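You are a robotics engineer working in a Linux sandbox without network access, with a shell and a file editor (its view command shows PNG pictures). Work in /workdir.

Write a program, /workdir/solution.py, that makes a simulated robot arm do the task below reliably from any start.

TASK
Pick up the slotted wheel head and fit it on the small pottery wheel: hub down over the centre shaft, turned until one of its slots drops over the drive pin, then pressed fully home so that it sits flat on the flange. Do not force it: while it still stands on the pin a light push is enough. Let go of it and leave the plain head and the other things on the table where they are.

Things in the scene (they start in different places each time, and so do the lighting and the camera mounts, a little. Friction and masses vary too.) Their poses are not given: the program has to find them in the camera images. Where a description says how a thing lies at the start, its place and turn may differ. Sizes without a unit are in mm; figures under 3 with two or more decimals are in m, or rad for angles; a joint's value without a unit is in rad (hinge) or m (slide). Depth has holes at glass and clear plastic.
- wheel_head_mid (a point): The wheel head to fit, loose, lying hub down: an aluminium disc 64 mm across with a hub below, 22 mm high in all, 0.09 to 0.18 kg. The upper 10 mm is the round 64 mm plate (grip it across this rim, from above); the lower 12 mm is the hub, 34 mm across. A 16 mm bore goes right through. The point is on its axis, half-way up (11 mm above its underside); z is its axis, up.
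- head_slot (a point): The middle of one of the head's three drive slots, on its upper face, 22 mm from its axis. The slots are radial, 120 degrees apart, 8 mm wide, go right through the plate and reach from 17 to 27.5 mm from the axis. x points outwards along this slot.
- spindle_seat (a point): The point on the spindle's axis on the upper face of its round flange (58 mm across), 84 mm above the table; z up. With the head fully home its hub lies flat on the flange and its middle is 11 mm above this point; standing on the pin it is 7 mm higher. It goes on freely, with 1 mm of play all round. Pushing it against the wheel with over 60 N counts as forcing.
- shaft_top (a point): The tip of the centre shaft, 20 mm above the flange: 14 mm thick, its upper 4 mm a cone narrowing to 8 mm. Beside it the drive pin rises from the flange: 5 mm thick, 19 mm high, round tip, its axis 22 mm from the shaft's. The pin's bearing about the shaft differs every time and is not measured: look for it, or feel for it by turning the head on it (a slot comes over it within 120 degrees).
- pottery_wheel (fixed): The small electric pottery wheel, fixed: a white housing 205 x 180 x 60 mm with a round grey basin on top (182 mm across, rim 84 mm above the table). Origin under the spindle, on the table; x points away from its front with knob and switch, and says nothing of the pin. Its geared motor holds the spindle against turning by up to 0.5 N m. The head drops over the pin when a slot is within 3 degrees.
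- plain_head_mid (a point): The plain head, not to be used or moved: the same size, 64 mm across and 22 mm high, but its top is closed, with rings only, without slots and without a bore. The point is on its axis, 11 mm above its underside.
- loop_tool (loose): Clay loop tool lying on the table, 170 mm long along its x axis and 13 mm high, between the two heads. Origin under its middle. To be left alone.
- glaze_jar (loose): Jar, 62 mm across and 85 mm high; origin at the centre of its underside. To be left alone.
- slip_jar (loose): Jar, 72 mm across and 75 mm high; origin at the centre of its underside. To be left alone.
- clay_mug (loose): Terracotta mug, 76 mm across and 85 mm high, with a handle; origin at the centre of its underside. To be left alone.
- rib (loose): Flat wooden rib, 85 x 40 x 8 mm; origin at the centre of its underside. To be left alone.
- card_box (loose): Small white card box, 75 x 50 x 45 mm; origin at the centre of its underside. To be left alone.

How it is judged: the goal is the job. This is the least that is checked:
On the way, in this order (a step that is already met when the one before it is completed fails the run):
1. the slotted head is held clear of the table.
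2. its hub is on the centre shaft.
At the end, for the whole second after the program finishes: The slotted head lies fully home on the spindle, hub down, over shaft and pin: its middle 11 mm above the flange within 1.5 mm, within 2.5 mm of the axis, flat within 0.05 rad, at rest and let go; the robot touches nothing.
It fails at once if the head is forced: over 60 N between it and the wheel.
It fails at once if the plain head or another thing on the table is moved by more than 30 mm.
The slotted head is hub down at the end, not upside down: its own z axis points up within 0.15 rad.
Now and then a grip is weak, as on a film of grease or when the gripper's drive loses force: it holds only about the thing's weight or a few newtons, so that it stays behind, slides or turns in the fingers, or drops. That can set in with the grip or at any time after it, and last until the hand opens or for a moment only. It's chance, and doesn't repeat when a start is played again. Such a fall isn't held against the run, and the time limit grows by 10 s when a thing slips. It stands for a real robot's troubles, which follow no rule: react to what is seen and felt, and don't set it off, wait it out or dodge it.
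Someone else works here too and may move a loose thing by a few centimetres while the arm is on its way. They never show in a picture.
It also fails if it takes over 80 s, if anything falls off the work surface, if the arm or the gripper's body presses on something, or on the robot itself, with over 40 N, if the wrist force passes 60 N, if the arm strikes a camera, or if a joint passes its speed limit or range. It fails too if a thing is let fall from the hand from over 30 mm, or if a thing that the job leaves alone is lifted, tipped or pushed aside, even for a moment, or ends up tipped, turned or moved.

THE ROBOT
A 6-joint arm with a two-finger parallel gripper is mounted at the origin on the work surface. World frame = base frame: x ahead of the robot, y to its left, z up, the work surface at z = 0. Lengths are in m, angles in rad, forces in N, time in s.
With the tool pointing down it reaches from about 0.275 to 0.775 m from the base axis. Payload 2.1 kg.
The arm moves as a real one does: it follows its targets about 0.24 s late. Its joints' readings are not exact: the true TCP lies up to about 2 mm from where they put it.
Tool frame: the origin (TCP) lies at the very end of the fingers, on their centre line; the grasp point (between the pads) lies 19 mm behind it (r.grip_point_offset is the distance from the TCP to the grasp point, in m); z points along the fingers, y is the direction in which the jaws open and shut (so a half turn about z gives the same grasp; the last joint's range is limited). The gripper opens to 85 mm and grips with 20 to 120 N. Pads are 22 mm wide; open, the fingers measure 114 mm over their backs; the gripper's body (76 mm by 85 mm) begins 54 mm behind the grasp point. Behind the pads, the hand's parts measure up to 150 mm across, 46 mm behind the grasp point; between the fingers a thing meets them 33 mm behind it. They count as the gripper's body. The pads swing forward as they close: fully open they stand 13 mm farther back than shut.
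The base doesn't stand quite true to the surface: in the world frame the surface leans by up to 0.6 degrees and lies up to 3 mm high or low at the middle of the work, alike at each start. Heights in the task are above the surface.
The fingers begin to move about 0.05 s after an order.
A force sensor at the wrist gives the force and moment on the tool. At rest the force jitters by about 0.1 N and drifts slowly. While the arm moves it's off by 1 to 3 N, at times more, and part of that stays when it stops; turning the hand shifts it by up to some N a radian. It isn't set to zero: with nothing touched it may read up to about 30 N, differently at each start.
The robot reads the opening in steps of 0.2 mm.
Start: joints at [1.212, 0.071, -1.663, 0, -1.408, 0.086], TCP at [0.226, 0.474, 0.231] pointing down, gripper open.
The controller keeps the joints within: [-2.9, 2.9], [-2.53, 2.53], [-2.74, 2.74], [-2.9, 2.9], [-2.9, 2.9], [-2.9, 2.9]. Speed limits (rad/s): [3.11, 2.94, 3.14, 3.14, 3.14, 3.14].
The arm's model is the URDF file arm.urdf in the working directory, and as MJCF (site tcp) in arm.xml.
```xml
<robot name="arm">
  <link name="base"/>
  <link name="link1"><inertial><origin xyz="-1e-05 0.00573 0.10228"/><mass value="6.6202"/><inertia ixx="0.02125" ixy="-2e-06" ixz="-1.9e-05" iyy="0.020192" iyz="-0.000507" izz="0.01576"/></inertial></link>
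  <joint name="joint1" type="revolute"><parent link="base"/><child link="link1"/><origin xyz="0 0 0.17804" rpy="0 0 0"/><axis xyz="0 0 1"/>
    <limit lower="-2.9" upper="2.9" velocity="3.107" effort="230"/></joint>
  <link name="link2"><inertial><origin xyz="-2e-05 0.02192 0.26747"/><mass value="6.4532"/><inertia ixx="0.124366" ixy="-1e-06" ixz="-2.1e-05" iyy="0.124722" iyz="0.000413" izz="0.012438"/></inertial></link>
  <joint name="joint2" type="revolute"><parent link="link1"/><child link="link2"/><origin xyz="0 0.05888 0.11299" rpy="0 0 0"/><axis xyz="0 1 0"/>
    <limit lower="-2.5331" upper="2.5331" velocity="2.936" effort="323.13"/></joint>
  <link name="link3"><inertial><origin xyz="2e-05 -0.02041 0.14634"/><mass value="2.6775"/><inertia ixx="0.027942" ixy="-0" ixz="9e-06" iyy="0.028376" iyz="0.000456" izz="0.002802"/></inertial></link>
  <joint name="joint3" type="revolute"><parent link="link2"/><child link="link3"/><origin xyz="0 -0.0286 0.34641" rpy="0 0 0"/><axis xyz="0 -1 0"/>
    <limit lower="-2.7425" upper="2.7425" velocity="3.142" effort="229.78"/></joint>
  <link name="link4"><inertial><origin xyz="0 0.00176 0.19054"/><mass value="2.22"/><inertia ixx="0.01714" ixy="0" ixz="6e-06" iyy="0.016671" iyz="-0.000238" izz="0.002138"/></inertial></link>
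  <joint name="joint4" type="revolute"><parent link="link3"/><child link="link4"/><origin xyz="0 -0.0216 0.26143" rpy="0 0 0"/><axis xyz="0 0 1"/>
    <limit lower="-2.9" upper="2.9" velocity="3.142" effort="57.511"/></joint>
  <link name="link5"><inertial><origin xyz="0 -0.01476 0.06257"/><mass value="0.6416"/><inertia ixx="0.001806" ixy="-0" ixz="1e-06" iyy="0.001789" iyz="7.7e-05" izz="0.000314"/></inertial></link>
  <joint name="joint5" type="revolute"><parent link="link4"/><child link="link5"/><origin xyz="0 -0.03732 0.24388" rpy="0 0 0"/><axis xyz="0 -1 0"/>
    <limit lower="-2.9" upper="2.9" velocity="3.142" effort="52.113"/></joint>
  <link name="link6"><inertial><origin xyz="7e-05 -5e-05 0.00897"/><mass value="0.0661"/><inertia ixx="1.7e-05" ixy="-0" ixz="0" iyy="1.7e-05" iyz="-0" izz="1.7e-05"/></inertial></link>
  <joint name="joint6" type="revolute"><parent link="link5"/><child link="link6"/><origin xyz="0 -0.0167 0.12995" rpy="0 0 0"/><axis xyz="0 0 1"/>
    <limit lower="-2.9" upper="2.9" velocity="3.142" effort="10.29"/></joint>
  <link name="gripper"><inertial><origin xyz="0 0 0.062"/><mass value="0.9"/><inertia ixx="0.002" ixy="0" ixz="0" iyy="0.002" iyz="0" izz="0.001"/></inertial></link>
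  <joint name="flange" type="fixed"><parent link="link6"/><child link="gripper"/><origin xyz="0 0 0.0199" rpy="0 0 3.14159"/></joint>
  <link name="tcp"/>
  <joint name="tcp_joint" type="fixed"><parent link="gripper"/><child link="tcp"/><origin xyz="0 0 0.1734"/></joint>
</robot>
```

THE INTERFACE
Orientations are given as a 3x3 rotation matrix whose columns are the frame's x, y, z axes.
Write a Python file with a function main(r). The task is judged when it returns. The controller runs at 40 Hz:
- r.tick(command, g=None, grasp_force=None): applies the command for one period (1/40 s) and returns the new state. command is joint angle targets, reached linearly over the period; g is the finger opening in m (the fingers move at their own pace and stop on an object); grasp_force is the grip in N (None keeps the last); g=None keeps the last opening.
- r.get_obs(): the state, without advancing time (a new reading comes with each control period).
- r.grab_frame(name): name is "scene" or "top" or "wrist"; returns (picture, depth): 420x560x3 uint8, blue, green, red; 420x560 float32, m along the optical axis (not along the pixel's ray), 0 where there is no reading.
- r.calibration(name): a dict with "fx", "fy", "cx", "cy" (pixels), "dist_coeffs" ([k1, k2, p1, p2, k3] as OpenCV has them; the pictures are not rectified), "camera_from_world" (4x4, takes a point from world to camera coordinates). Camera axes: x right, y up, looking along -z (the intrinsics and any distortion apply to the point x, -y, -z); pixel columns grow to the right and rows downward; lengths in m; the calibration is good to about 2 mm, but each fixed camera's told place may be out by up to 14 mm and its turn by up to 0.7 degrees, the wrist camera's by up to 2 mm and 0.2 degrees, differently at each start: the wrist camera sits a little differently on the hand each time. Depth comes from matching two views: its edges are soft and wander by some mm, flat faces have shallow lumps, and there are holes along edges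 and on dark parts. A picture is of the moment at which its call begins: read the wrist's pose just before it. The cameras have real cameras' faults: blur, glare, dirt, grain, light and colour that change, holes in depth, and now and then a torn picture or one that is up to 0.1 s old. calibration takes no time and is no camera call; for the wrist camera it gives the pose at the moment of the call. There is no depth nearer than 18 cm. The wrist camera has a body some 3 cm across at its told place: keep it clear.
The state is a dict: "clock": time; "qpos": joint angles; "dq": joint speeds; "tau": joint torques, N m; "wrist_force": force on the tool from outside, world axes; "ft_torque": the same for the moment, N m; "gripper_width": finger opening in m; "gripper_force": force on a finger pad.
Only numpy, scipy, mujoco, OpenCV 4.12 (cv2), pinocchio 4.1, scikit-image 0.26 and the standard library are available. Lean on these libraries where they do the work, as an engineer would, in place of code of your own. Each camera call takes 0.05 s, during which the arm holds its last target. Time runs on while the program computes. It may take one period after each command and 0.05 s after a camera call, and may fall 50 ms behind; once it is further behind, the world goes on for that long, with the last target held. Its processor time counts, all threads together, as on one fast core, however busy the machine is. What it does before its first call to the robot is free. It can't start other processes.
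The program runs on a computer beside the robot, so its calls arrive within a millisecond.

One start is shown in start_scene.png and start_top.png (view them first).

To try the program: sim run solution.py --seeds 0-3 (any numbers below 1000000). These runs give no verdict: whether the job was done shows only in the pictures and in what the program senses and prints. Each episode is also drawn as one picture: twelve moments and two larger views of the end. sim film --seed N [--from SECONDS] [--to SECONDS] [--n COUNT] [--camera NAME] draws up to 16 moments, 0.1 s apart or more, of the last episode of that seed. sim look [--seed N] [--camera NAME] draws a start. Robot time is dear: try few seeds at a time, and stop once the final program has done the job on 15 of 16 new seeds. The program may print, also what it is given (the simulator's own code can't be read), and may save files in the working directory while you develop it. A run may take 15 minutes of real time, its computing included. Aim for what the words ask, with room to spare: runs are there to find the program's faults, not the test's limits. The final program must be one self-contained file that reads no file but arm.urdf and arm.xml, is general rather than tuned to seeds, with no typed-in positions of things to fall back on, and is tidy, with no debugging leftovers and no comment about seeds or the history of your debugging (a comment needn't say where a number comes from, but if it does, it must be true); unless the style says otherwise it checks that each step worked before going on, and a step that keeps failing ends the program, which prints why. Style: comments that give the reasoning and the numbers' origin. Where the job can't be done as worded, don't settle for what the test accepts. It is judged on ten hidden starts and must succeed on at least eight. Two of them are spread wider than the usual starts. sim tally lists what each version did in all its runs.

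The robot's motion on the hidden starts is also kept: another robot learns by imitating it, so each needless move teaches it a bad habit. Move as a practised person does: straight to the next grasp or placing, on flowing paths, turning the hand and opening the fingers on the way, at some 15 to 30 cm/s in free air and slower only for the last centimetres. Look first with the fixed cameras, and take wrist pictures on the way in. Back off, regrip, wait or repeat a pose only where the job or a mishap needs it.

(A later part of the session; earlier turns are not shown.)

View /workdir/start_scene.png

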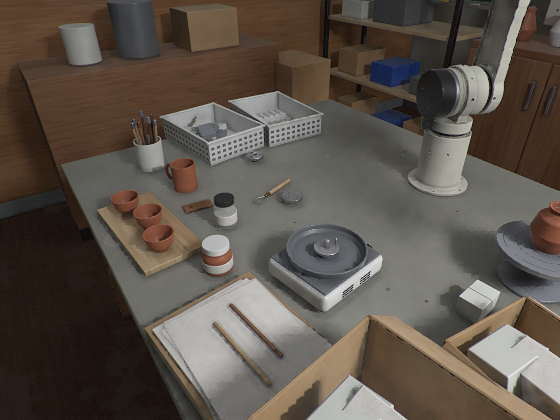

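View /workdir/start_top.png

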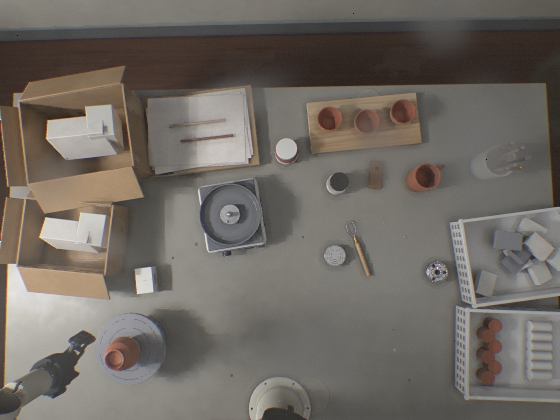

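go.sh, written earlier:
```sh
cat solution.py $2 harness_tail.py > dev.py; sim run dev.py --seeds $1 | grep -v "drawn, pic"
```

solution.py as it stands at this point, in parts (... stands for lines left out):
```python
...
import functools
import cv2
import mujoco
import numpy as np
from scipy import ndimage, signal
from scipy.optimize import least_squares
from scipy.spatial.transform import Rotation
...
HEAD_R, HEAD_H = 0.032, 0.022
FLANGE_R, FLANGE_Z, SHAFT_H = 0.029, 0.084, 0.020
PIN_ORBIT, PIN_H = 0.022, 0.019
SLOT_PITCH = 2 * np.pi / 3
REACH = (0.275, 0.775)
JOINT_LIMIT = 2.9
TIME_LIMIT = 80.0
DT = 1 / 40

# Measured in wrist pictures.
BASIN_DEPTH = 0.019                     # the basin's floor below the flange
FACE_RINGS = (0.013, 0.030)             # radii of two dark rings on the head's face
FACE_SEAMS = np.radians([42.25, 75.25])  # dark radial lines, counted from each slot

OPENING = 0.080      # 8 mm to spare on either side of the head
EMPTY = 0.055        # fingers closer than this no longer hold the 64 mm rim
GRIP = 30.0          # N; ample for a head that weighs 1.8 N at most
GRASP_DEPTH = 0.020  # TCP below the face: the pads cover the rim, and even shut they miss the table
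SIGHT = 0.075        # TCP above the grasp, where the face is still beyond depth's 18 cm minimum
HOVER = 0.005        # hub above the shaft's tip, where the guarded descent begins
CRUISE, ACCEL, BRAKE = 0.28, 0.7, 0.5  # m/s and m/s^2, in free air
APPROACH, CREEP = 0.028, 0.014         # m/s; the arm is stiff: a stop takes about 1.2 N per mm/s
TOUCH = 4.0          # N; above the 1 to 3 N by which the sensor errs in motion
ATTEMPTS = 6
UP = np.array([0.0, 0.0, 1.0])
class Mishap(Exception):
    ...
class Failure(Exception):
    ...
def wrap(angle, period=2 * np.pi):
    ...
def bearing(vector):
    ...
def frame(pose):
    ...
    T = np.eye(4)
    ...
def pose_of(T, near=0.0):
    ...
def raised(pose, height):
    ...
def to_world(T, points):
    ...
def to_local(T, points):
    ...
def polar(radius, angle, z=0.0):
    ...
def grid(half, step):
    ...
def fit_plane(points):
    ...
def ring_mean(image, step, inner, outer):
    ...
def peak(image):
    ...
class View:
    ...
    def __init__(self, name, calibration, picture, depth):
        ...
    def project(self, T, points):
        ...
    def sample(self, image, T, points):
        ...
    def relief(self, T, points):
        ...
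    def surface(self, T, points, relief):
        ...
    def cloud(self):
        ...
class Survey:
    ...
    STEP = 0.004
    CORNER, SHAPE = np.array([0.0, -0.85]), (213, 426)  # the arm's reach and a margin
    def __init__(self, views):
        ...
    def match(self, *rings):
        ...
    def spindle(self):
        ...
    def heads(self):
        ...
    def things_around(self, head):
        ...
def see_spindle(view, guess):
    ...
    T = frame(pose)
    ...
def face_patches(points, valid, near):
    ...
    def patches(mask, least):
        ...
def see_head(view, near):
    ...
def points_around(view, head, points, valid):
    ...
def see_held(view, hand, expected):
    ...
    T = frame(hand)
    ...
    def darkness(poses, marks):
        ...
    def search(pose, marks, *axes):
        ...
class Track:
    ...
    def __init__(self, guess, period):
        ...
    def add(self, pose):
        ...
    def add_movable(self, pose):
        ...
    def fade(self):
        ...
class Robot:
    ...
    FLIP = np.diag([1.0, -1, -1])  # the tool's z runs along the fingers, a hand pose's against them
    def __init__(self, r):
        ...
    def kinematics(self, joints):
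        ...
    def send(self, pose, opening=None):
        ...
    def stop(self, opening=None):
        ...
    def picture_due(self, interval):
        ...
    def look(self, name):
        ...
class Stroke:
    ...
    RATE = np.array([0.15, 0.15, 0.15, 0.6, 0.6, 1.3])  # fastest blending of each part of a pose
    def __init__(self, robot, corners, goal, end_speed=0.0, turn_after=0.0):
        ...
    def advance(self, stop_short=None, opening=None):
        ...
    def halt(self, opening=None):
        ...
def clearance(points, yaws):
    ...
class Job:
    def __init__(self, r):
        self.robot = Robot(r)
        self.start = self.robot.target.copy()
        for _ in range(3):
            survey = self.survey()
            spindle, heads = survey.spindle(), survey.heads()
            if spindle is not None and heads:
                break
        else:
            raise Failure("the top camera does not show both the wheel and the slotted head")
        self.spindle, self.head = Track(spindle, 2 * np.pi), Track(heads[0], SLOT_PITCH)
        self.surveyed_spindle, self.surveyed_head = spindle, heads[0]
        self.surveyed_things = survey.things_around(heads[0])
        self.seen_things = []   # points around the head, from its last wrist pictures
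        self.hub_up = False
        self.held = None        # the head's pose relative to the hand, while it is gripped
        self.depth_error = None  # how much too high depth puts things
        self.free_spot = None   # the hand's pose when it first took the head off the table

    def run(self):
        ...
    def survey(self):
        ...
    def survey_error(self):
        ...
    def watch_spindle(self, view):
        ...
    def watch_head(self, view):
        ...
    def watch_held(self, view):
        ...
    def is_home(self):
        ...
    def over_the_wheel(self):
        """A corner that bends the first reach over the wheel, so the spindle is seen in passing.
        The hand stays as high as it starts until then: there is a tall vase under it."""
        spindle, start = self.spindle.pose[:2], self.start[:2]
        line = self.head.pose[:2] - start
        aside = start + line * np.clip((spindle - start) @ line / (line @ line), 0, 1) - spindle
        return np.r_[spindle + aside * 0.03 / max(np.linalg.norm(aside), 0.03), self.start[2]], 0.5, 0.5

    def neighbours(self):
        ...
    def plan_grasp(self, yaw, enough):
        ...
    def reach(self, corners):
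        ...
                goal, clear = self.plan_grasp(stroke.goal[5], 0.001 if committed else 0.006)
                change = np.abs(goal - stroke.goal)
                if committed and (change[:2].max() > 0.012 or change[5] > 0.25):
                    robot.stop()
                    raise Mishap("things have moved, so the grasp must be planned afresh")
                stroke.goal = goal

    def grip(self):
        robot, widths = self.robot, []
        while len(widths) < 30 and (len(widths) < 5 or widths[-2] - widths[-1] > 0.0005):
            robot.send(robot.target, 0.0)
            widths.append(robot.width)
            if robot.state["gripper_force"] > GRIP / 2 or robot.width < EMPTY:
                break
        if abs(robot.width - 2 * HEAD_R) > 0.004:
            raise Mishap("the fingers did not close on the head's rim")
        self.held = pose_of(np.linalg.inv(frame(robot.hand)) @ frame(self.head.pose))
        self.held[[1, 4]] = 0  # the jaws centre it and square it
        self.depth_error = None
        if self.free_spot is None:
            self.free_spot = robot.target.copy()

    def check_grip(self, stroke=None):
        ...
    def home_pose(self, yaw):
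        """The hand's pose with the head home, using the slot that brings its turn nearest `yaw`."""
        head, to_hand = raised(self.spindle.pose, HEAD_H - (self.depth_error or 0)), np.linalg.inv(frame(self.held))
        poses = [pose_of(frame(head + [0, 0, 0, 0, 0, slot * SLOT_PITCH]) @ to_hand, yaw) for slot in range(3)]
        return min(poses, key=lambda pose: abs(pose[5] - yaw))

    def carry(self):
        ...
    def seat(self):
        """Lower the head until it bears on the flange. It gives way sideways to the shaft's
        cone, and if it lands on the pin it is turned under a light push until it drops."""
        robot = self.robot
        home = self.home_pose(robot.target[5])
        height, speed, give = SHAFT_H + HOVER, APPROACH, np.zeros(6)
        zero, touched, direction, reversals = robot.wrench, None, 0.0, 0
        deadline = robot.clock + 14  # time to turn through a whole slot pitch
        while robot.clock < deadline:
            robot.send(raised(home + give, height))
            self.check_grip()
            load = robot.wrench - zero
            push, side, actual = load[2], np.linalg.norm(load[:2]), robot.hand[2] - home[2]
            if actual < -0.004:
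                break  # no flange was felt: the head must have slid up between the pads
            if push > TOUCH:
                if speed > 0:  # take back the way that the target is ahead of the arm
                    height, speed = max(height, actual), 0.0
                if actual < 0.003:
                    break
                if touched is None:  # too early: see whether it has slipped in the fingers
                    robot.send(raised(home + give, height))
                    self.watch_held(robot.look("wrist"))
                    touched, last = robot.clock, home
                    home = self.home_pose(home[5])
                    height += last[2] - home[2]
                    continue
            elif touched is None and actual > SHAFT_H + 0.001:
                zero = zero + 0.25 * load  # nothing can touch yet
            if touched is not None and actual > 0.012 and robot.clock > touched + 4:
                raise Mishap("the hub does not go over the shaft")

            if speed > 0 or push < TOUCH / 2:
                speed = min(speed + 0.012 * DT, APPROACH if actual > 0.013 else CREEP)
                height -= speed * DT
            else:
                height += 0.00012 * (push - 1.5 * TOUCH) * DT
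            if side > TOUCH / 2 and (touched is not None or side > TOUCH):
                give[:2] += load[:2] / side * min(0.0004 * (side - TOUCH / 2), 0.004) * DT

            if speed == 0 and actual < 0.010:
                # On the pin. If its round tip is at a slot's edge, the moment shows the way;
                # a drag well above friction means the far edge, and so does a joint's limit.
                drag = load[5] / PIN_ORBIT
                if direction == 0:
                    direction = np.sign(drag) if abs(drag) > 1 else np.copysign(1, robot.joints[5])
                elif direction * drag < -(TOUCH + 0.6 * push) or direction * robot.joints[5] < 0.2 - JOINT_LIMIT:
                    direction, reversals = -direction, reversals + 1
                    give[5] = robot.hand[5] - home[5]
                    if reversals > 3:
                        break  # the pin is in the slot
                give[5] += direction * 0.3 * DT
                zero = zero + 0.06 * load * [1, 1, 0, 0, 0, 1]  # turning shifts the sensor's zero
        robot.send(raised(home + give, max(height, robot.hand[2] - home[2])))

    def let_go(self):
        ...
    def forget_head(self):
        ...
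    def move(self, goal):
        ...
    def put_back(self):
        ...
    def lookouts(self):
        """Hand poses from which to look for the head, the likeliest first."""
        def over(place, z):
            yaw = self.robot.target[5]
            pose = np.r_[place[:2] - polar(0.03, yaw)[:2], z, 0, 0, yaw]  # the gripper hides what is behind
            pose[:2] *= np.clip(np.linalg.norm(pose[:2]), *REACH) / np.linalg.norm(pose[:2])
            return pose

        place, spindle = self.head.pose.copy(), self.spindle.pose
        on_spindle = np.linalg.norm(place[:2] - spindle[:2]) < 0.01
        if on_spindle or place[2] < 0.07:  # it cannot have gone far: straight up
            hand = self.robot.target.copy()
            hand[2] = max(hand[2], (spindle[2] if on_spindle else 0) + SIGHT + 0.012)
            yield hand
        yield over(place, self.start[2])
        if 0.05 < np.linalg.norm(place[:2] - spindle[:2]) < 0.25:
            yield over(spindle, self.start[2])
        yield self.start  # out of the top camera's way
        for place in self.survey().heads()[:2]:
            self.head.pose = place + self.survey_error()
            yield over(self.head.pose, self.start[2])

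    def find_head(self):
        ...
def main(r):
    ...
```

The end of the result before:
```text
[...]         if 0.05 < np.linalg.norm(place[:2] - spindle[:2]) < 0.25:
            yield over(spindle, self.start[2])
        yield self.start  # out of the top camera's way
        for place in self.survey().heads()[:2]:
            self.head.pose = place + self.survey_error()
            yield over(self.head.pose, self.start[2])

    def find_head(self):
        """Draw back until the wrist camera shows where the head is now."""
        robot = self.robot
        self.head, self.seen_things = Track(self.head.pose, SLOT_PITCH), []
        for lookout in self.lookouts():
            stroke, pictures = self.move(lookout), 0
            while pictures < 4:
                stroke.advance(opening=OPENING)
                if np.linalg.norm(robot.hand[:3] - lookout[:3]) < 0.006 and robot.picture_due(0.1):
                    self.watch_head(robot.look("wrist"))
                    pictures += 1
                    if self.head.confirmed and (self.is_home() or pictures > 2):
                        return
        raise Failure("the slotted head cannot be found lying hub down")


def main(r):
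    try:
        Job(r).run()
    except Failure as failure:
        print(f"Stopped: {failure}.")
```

```bash
cd /workdir; python3 - <<'E'
s=open('solution.py').read()
def rep(a,b,n=1):
    global s
    assert s.count(a)==n,(s.count(a),a)
    s=s.replace(a,b)
rep("# Measured in wrist pictures.","# Measured in the cameras' pictures.")
rep('''BASIN_DEPTH = 0.019                     #''','''BASIN_DEPTH = 0.019                      #''')
rep('''(0.013, 0.030)             #''','''(0.013, 0.030)              #''')
rep("The hand stays as high as it starts until then: there is a tall vase under it.","It is as high as the start, which is only just above a vase.")
rep('''        self.seen_things = []   # points around the head, from its last wrist pictures
        self.hub_up = False
        self.held = None        # the head's pose relative to the hand, while it is gripped
        self.depth_error = None  # how much too high depth puts things
        self.free_spot = None   # the hand's''','''        self.seen_things = []    # points around the head, from its last wrist pictures
        self.hub_up = False
        self.held = None         # the head's pose relative to the hand, while it is gripped
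        self.depth_error = None  # how much too high depth puts things
        self.free_spot = None    # the hand's''')
rep('''        head, to_hand = raised(self.spindle.pose, HEAD_H - (self.depth_error or 0)), np.linalg.inv(frame(self.held))
''','''        head = raised(self.spindle.pose, HEAD_H - (self.depth_error or 0))
        to_hand = np.linalg.inv(frame(self.held))
''')
rep('''    def grip(self):
''','''    def grip(self):
        """Close until the pads bear or stop (a weak grip builds no force), then check the width."""
''')
rep('''        cone, and if it lands on the pin it is turned under a light push until it drops."""
''','''        cone, and if it lands on the pin it is turned under a light push until it drops.

        The hub's height over the flange (`actual`) tells what is touched: the cone at 16 to
        20 mm, the pin at 7 mm (down to 4.5 mm on its round tip), the flange at 0."""
''')
rep('''                if actual < 0.003:
                    break
''','''                if actual < 0.003:
                    break  # on the flange
''')
rep('''            if speed > 0 or push < TOUCH / 2:
''','''            # Free: go on down, slowly near the pin. Touching: hold a push of 6 N. The gains are
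            # low because the arm is stiff and late.
            if speed > 0 or push < TOUCH / 2:
''')
rep("def over(place, z):","def over(place):")
rep('''            pose = np.r_[place[:2] - polar(0.03, yaw)[:2], z, 0, 0, yaw]  # the gripper hides what is behind
''','''            # A little short of it, as the gripper hides what is behind the fingers.
            pose = np.r_[place[:2] - polar(0.03, yaw)[:2], self.start[2], 0, 0, yaw]
''')
rep(", self.start[2])\n",")\n",3)
open('solution.py','w').write(s)
E
cat > inj_pin.py <<'E'

_hp=Job.home_pose
def _hp2(self,y): return _hp(self,y)+(np.r_[0,0,0,0,0,.7] if not hasattr(self,'pb') else 0)
Job.home_pose=_hp2
_se=Job.seat
def _se2(self):
    if hasattr(self,'pb'): return _se(self)
    rb=self.robot;home=self.home_pose(rb.target[5])
    for h in np.r_[np.linspace(.025,.008,25),[.008]*15]: rb.send(raised(home,h))
    self.pb=1
Job.seat=_se2
E
bash go.sh 22 inj_pin.py | cut -c1-170; bash go.sh 25 | cut -c1-170;  bash go.sh 2 | cut -c1-170; ls data
```

```text
seed 22: ran (16.4 s)
  peaks (forces smoothed over 0.04 s; joint_speed as a share of its limit): {'wrist_N': 17.15, 'joint_speed': 0.33}
  printed:
    4.70 reach head [ 619.7 -341.    23.9    0.8   -0.   -34.6] n=5/6 up=False yaw=85
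    4.90 grip held [   0.2    0.    18.4   -0.     0.  -119.7] gf 30
    7.45 carry held [  -2.    -0.3   16.6   -0.     0.  -120.3] gf 33 sp [555.7 102.9  85.8   0.8   0.2 354. ] n=6/7 pins [354. 354. 354. 358. 358. 352. 354. 352.] yaw=15
    8.45 seat held [  -2.    -0.3   16.6   -0.     0.  -120.3] gf 33 rel [ 0.4 -0.1  8.7 -0.  -0.  40.1]
    9.68 find_head head [553.3 103.5 110.   -9.5   1.4  36. ] n=3/3 up=False yaw=154 rel [-2.8  0.2 24.2] dspin 42.0
    9.7 s: the head is not home
    11.05 reach head [553.4 103.5 109.9  -9.5   1.6  35.9] n=8/8 up=False yaw=154
    11.25 grip held [   0.4    0.    18.8   -0.1    0.  -118. ] gf 30
    12.53 carry held [  -1.8   -0.2   16.7   -0.1    0.  -119.1] gf 33 sp [555.7 102.9  85.8   0.8   0.2 354. ] n=6/2 pins [354. 354. 354. 358. 358. 352. 354. 352.] yaw=1
    13.93 seat held [  -1.8   -0.2   16.7   -0.1    0.  -119.1] gf 35 rel [ 0.5 -0.4  0.1 -0.   0.  -0. ]
    15.10 find_head head [555.2 103.6 107.6   0.7   0.2  -4.9] n=2/2 up=False yaw=113 rel [-0.9  0.5 21.8] dspin 1.1
    15.1 s: the head is home
    saved 8
1 run
seed 25: ran (10.2 s)
  peaks (forces smoothed over 0.04 s; joint_speed as a share of its limit): {'wrist_N': 17.41, 'joint_speed': 0.52}
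  printed:
    4.12 reach head [ 542.1 -189.6   25.6    0.9   -0.    -9. ] n=4/5 up=False yaw=93
    4.33 grip held [   0.1    0.    18.6   -0.     0.  -101.6] gf 29
    6.33 carry held [  -2.1    1.3   16.5   -0.     0.  -103. ] gf 33 sp [533.9  79.8  87.3   1.    0.1 177.1] n=5/6 pins [180. 176. 177. 176. 176. 176. 176. 179. 178. 17
    7.72 seat held [  -2.1    1.3   16.5   -0.     0.  -103. ] gf 34 rel [ 0.  -0.  -0.1  0.   0.   0. ]
    8.90 find_head head [534.9  81.1 110.5   0.7   0.4  57.9] n=2/2 up=False yaw=40 rel [-0.5 -1.3 23.2] dspin 0.9
    8.9 s: the head is home
    saved 9
1 run
seed 2: ran (13.4 s)
  peaks (forces smoothed over 0.04 s; joint_speed as a share of its limit): {'wrist_N': 13.56, 'joint_speed': 0.42}; upsets: ['wheel_head was moved 19 mm at 3.7 s']
  printed:
    6.50 reach head [ 573.1 -421.5   23.7    0.6    0.1   47.6] n=14/15 up=False yaw=-25
    6.70 grip held [-0.4  0.  18.5  0.1  0.  72.5] gf 30
    9.55 carry held [-1.8 -0.2 18.5  0.1  0.  71.9] gf 33 sp [545.2 113.5  84.5   0.6   0.3  10.4] n=5/6 pins [ 9. 12. 12. 15. 18. 10. 10. 10. 10.] yaw=59
    10.93 seat held [-1.8 -0.2 18.5  0.1  0.  71.9] gf 34 rel [ 0.1 -0.   0.3 -0.   0.   0. ]
    12.10 find_head head [545.8 114.1 106.7   0.5   0.4  11. ] n=2/2 up=False yaw=59 rel [ 0.5  0.4 22.2] dspin 0.5
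    12.1 s: the head is home
    saved 10
1 run
cap0.pkl
cap1.pkl
cap2.pkl
cap3.pkl
cap4.pkl
cap5.pkl
cap6.pkl
cap7.pkl
r0
r1
r10
r2
r3
r4
r5
r6
r7
r8
r9
```

```bash
cd /workdir; md5sum solution.py; sim run solution.py --seeds 1000-1007 | grep -v "printed:"; sim run solution.py --seeds 1008-1015 | grep -v "printed:"
```

```text
8b397019b924efd5c84b6d4356b16bd2  solution.py
seed 1000: ran (12.5 s)
  peaks (forces smoothed over 0.04 s; joint_speed as a share of its limit): {'wrist_N': 19.03, 'joint_speed': 0.51}; upsets: ['wheel_head was moved 30 mm at 2.3 s']
    4.8 s: the head slipped out of the fingers
    5.3 s: the head is not home
    11.2 s: the head is home
seed 1001: ran (10.65 s)
  peaks (forces smoothed over 0.04 s; joint_speed as a share of its limit): {'wrist_N': 19.36, 'joint_speed': 0.19}; upsets: ['wheel_head was moved 31 mm at 3.0 s']
    9.3 s: the head is home
seed 1002: ran (11.6 s)
  peaks (forces smoothed over 0.04 s; joint_speed as a share of its limit): {'wrist_N': 15.28, 'joint_speed': 0.51}
    10.3 s: the head is home
seed 1003: ran (10.72 s)
  peaks (forces smoothed over 0.04 s; joint_speed as a share of its limit): {'wrist_N': 17.29, 'joint_speed': 0.24}; upsets: ['wheel_head was moved 34 mm at 2.8 s']
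    9.4 s: the head is home
seed 1004: ran (11.45 s)
  peaks (forces smoothed over 0.04 s; joint_speed as a share of its limit): {'wrist_N': 16.3, 'joint_speed': 0.46}; upsets: ['wheel_head was moved 32 mm at 3.1 s']
    10.2 s: the head is home
seed 1005: ran (11.24 s, 0.07 s of it while the program computed)
  peaks (forces smoothed over 0.04 s; joint_speed as a share of its limit): {'wrist_N': 18.82, 'joint_speed': 0.4}
    9.9 s: the head is home
seed 1006: ran (10.72 s, 0.07 s of it while the program computed)
  peaks (forces smoothed over 0.04 s; joint_speed as a share of its limit): {'wrist_N': 14.68, 'joint_speed': 0.22}; upsets: ['wheel_head was moved 27 mm at 3.0 s']
    9.4 s: the head is home
seed 1007: ran (10.8 s)
  peaks (forces smoothed over 0.04 s; joint_speed as a share of its limit): {'wrist_N': 16.38, 'joint_speed': 0.27}; upsets: ['wheel_head was moved 19 mm at 2.7 s']
    9.5 s: the head is home
seed 1000 drawn, picture: /workdir/pics/film_66_1000.png
seed 1001 drawn, picture: /workdir/pics/film_66_1001.png
seed 1002 drawn, picture: /workdir/pics/film_66_1002.png
seed 1003 drawn, picture: /workdir/pics/film_66_1003.png
seed 1004 drawn, picture: /workdir/pics/film_66_1004.png
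seed 1005 drawn, picture: /workdir/pics/film_66_1005.png
seed 1006 drawn, picture: /workdir/pics/film_66_1006.png
seed 1007 drawn, picture: /workdir/pics/film_66_1007.png
8 run
seed 1008: ran (11.07 s)
  peaks (forces smoothed over 0.04 s; joint_speed as a share of its limit): {'wrist_N': 15.63, 'joint_speed': 0.22}; upsets: ['wheel_head was moved 19 mm at 2.9 s']
    9.8 s: the head is home
seed 1009: ran (10.5 s)
  peaks (forces smoothed over 0.04 s; joint_speed as a share of its limit): {'wrist_N': 17.83, 'joint_speed': 0.29}; upsets: ['wheel_head was moved 32 mm at 2.7 s']
    9.2 s: the head is home
seed 1010: ran (9.97 s)
  peaks (forces smoothed over 0.04 s; joint_speed as a share of its limit): {'wrist_N': 17.33, 'joint_speed': 0.33}
    8.7 s: the head is home
seed 1011: ran (11.4 s)
  peaks (forces smoothed over 0.04 s; joint_speed as a share of its limit): {'wrist_N': 19.68, 'joint_speed': 0.2}; upsets: ['wheel_head was moved 32 mm at 3.2 s']
    10.1 s: the head is home
seed 1012: ran (12.07 s)
  peaks (forces smoothed over 0.04 s; joint_speed as a share of its limit): {'wrist_N': 15.03, 'joint_speed': 0.34}
    10.8 s: the head is home
seed 1013: ran (13.12 s, 0.07 s of it while the program computed)
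  peaks (forces smoothed over 0.04 s; joint_speed as a share of its limit): {'wrist_N': 15.88, 'joint_speed': 0.42}; upsets: ['wheel_head was moved 30 mm at 3.6 s']
    11.8 s: the head is home
seed 1014: ran (9.6 s)
  peaks (forces smoothed over 0.04 s; joint_speed as a share of its limit): {'wrist_N': 19.7, 'joint_speed': 0.21}
    8.3 s: the head is home
seed 1015: ran (9.88 s, 0.06 s of it while the program computed)
  peaks (forces smoothed over 0.04 s; joint_speed as a share of its limit): {'wrist_N': 18.33, 'joint_speed': 0.21}; upsets: ['wheel_head was moved 29 mm at 2.5 s']
    8.6 s: the head is home
seed 1008 drawn, picture: /workdir/pics/film_74_1008.png
seed 1009 drawn, picture: /workdir/pics/film_74_1009.png
seed 1010 drawn, picture: /workdir/pics/film_74_1010.png
seed 1011 drawn, picture: /workdir/pics/film_74_1011.png
seed 1012 drawn, picture: /workdir/pics/film_74_1012.png
seed 1013 drawn, picture: /workdir/pics/film_74_1013.png
seed 1014 drawn, picture: /workdir/pics/film_74_1014.png
seed 1015 drawn, picture: /workdir/pics/film_74_1015.png
8 run
```

View /workdir/pics/film_66_1000.png

```bash
cd /workdir; python3 -c "
import cv2;print(cv2.imread('pics/film_66_1000.png').shape)"; sim tally | tail -25
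```

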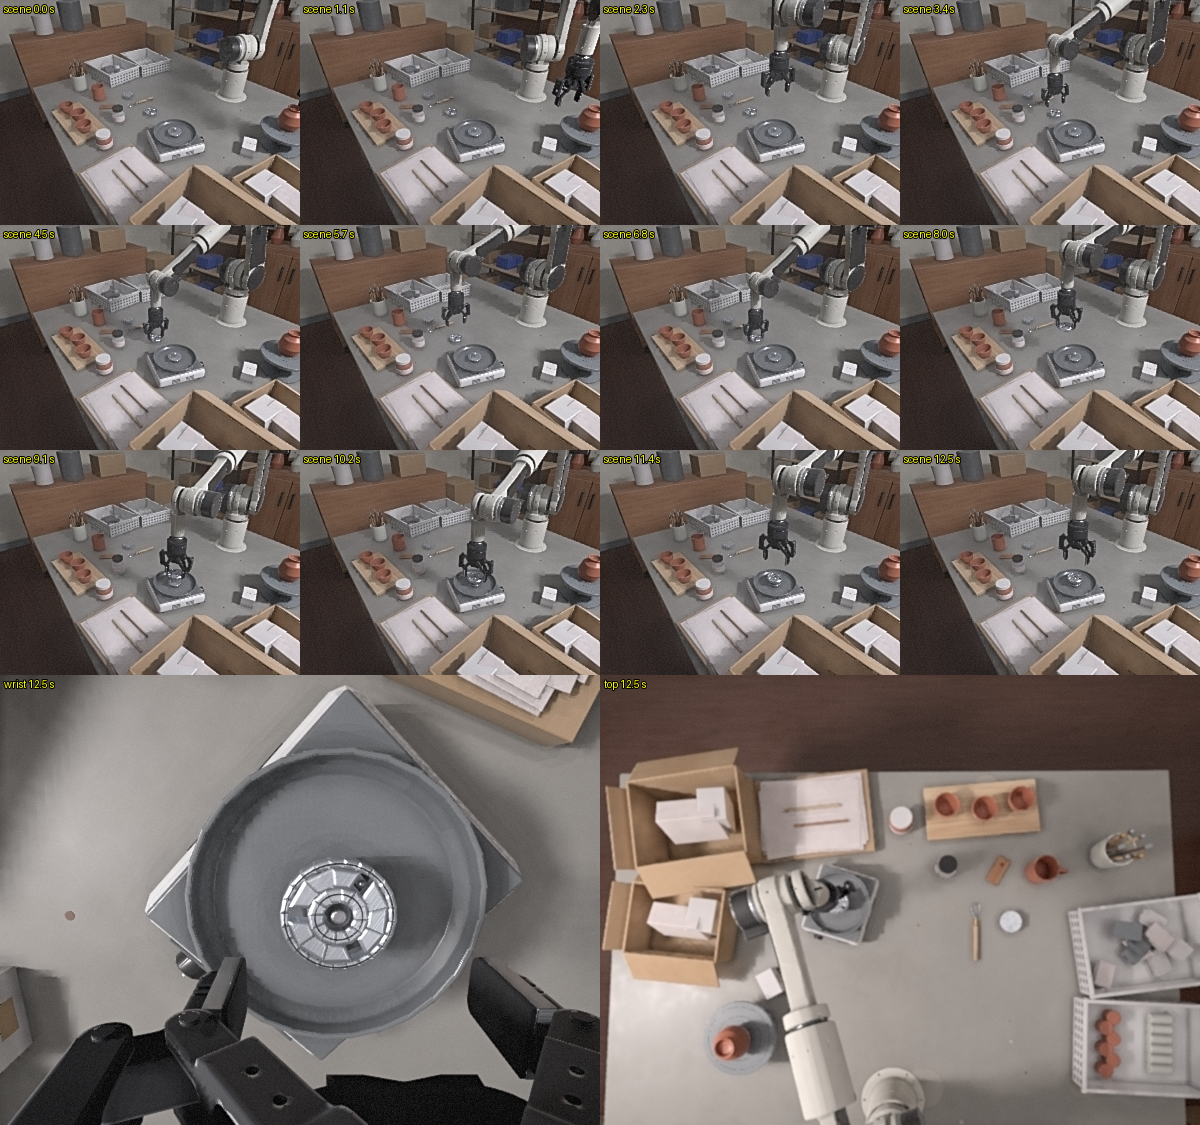

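```text
(1125, 1200, 3)
versions 1-2: 10 runs
version 3, fly.py: 1 runs, on seeds 3; peak wrist force 0 N, highest fall 0 mm, largest shift of a thing to be left alone 0 mm
version 4, dev.py: 7 runs, on seeds 0-6; peak wrist force 18 N, highest fall 0 mm, largest shift of a thing to be left alone 5 mm
version 5, dev.py: 4 runs, on seeds 1-4; peak wrist force 18 N, highest fall 0 mm, largest shift of a thing to be left alone 0 mm
version 6, dev.py: 12 runs, on seeds 1-12; peak wrist force 19 N, highest fall 0 mm, largest shift of a thing to be left alone 0 mm
version 7, dev.py: 4 runs, on seeds 5-6,10-11; peak wrist force 22 N, highest fall 0 mm, largest shift of a thing to be left alone 0 mm
version 8, dev.py: 4 runs, on seeds 5-8; peak wrist force 20 N, highest fall 110 mm, largest shift of a thing to be left alone 0 mm
version 9, dev.py: 4 runs, on seeds 5-8; peak wrist force 22 N, highest fall 48 mm, largest shift of a thing to be left alone 0 mm
version 10, dev.py: 1 runs, on seeds 10; peak wrist force 31 N, highest fall 0 mm, largest shift of a thing to be left alone 0 mm
version 11, dev.py: 8 runs, on seeds 20-27; peak wrist force 17 N, highest fall 0 mm, largest shift of a thing to be left alone 0 mm
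version 12, dev.py: 1 runs, on seeds 22; peak wrist force 17 N, highest fall 2 mm, largest shift of a thing to be left alone 0 mm
version 13, dev.py: 2 runs, on seeds 2,25; peak wrist force 17 N, highest fall 0 mm, largest shift of a thing to be left alone 0 mm
version 14, solution.py as it stands: 16 runs, on seeds 1000-1015; peak wrist force 20 N, highest fall 0 mm, largest shift of a thing to be left alone 0 mm
```

```bash
cd /workdir; python3 - <<'E'
import cv2,numpy as np,glob
T=[]
for s in range(1000,1016):
    im=cv2.imread(glob.glob(f'pics/film_*_{s}.png')[0])[835:995,260:420];im=cv2.resize(im,None,fx=2.6,fy=2.6,interpolation=cv2.INTER_CUBIC);cv2.putText(im,str(s),(4,18),0,.6,(0,0,255),2);T.append(im)
cv2.imwrite('pics/ends.png',np.vstack([np.hstack(T[k:k+4]) for k in range(0,16,4)]))
E
md5sum solution.py; mkdir -p dev_files; mv v[0-9]*.py inj_*.py cap.py fly.py lib0.py vis.py held.py plot.py old_solution.py harness_tail.py dev.py go.sh out.txt when.txt p.out dev_files/; rm -rf data __pycache__; ls; grep -n -i -E "seed|debug" solution.py
```

View /workdir/pics/ends.png

```text
8b397019b924efd5c84b6d4356b16bd2  solution.py
arm.urdf
arm.xml
dev_files
pics
solution.py
start_scene.png
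start_top.png
```

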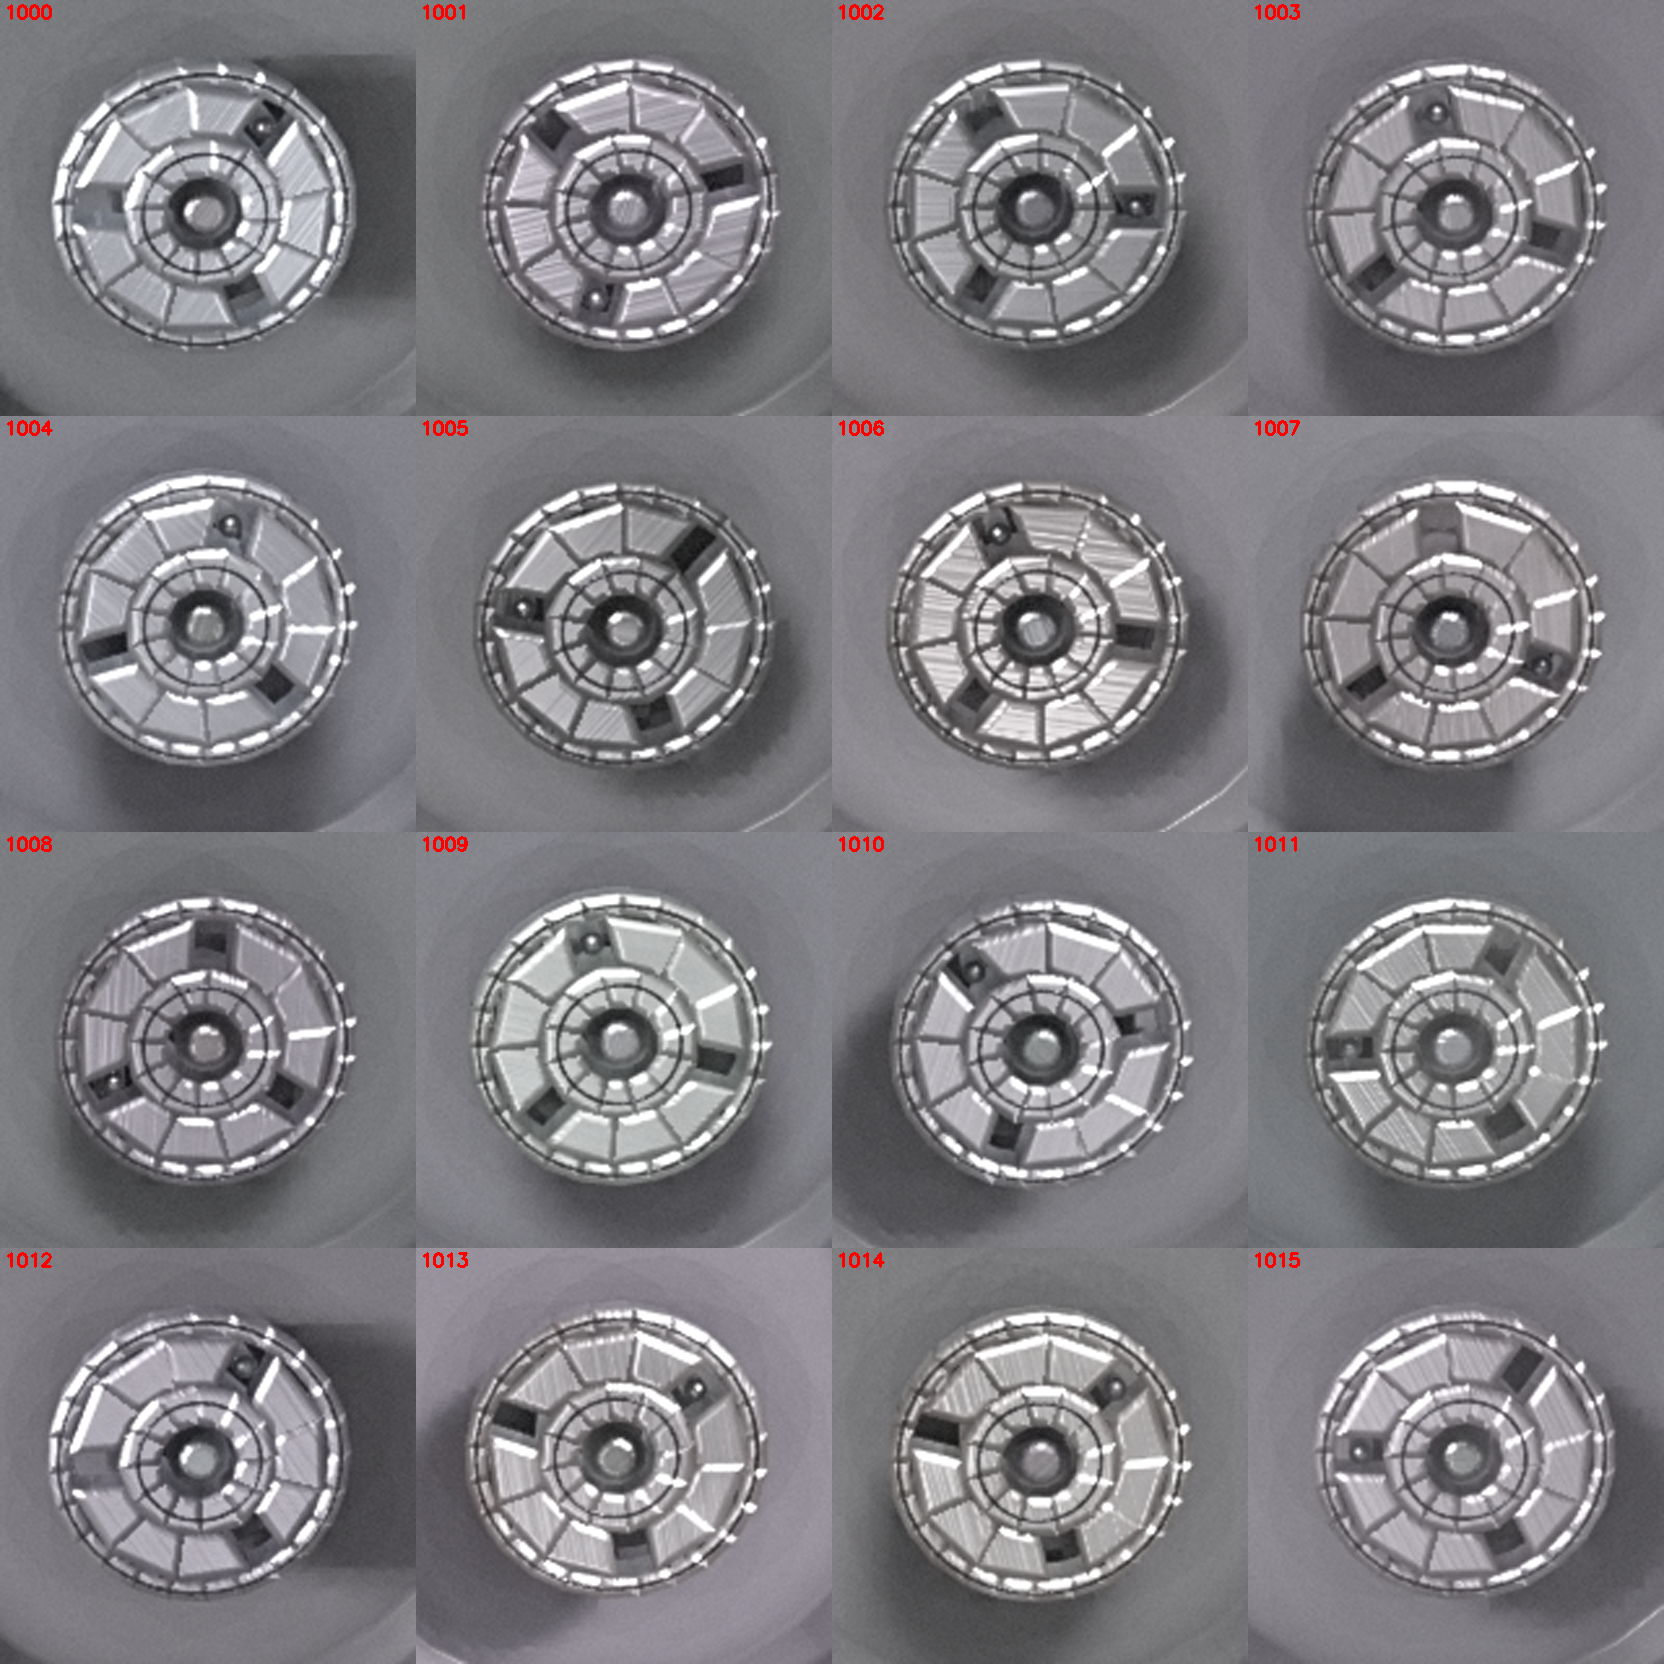

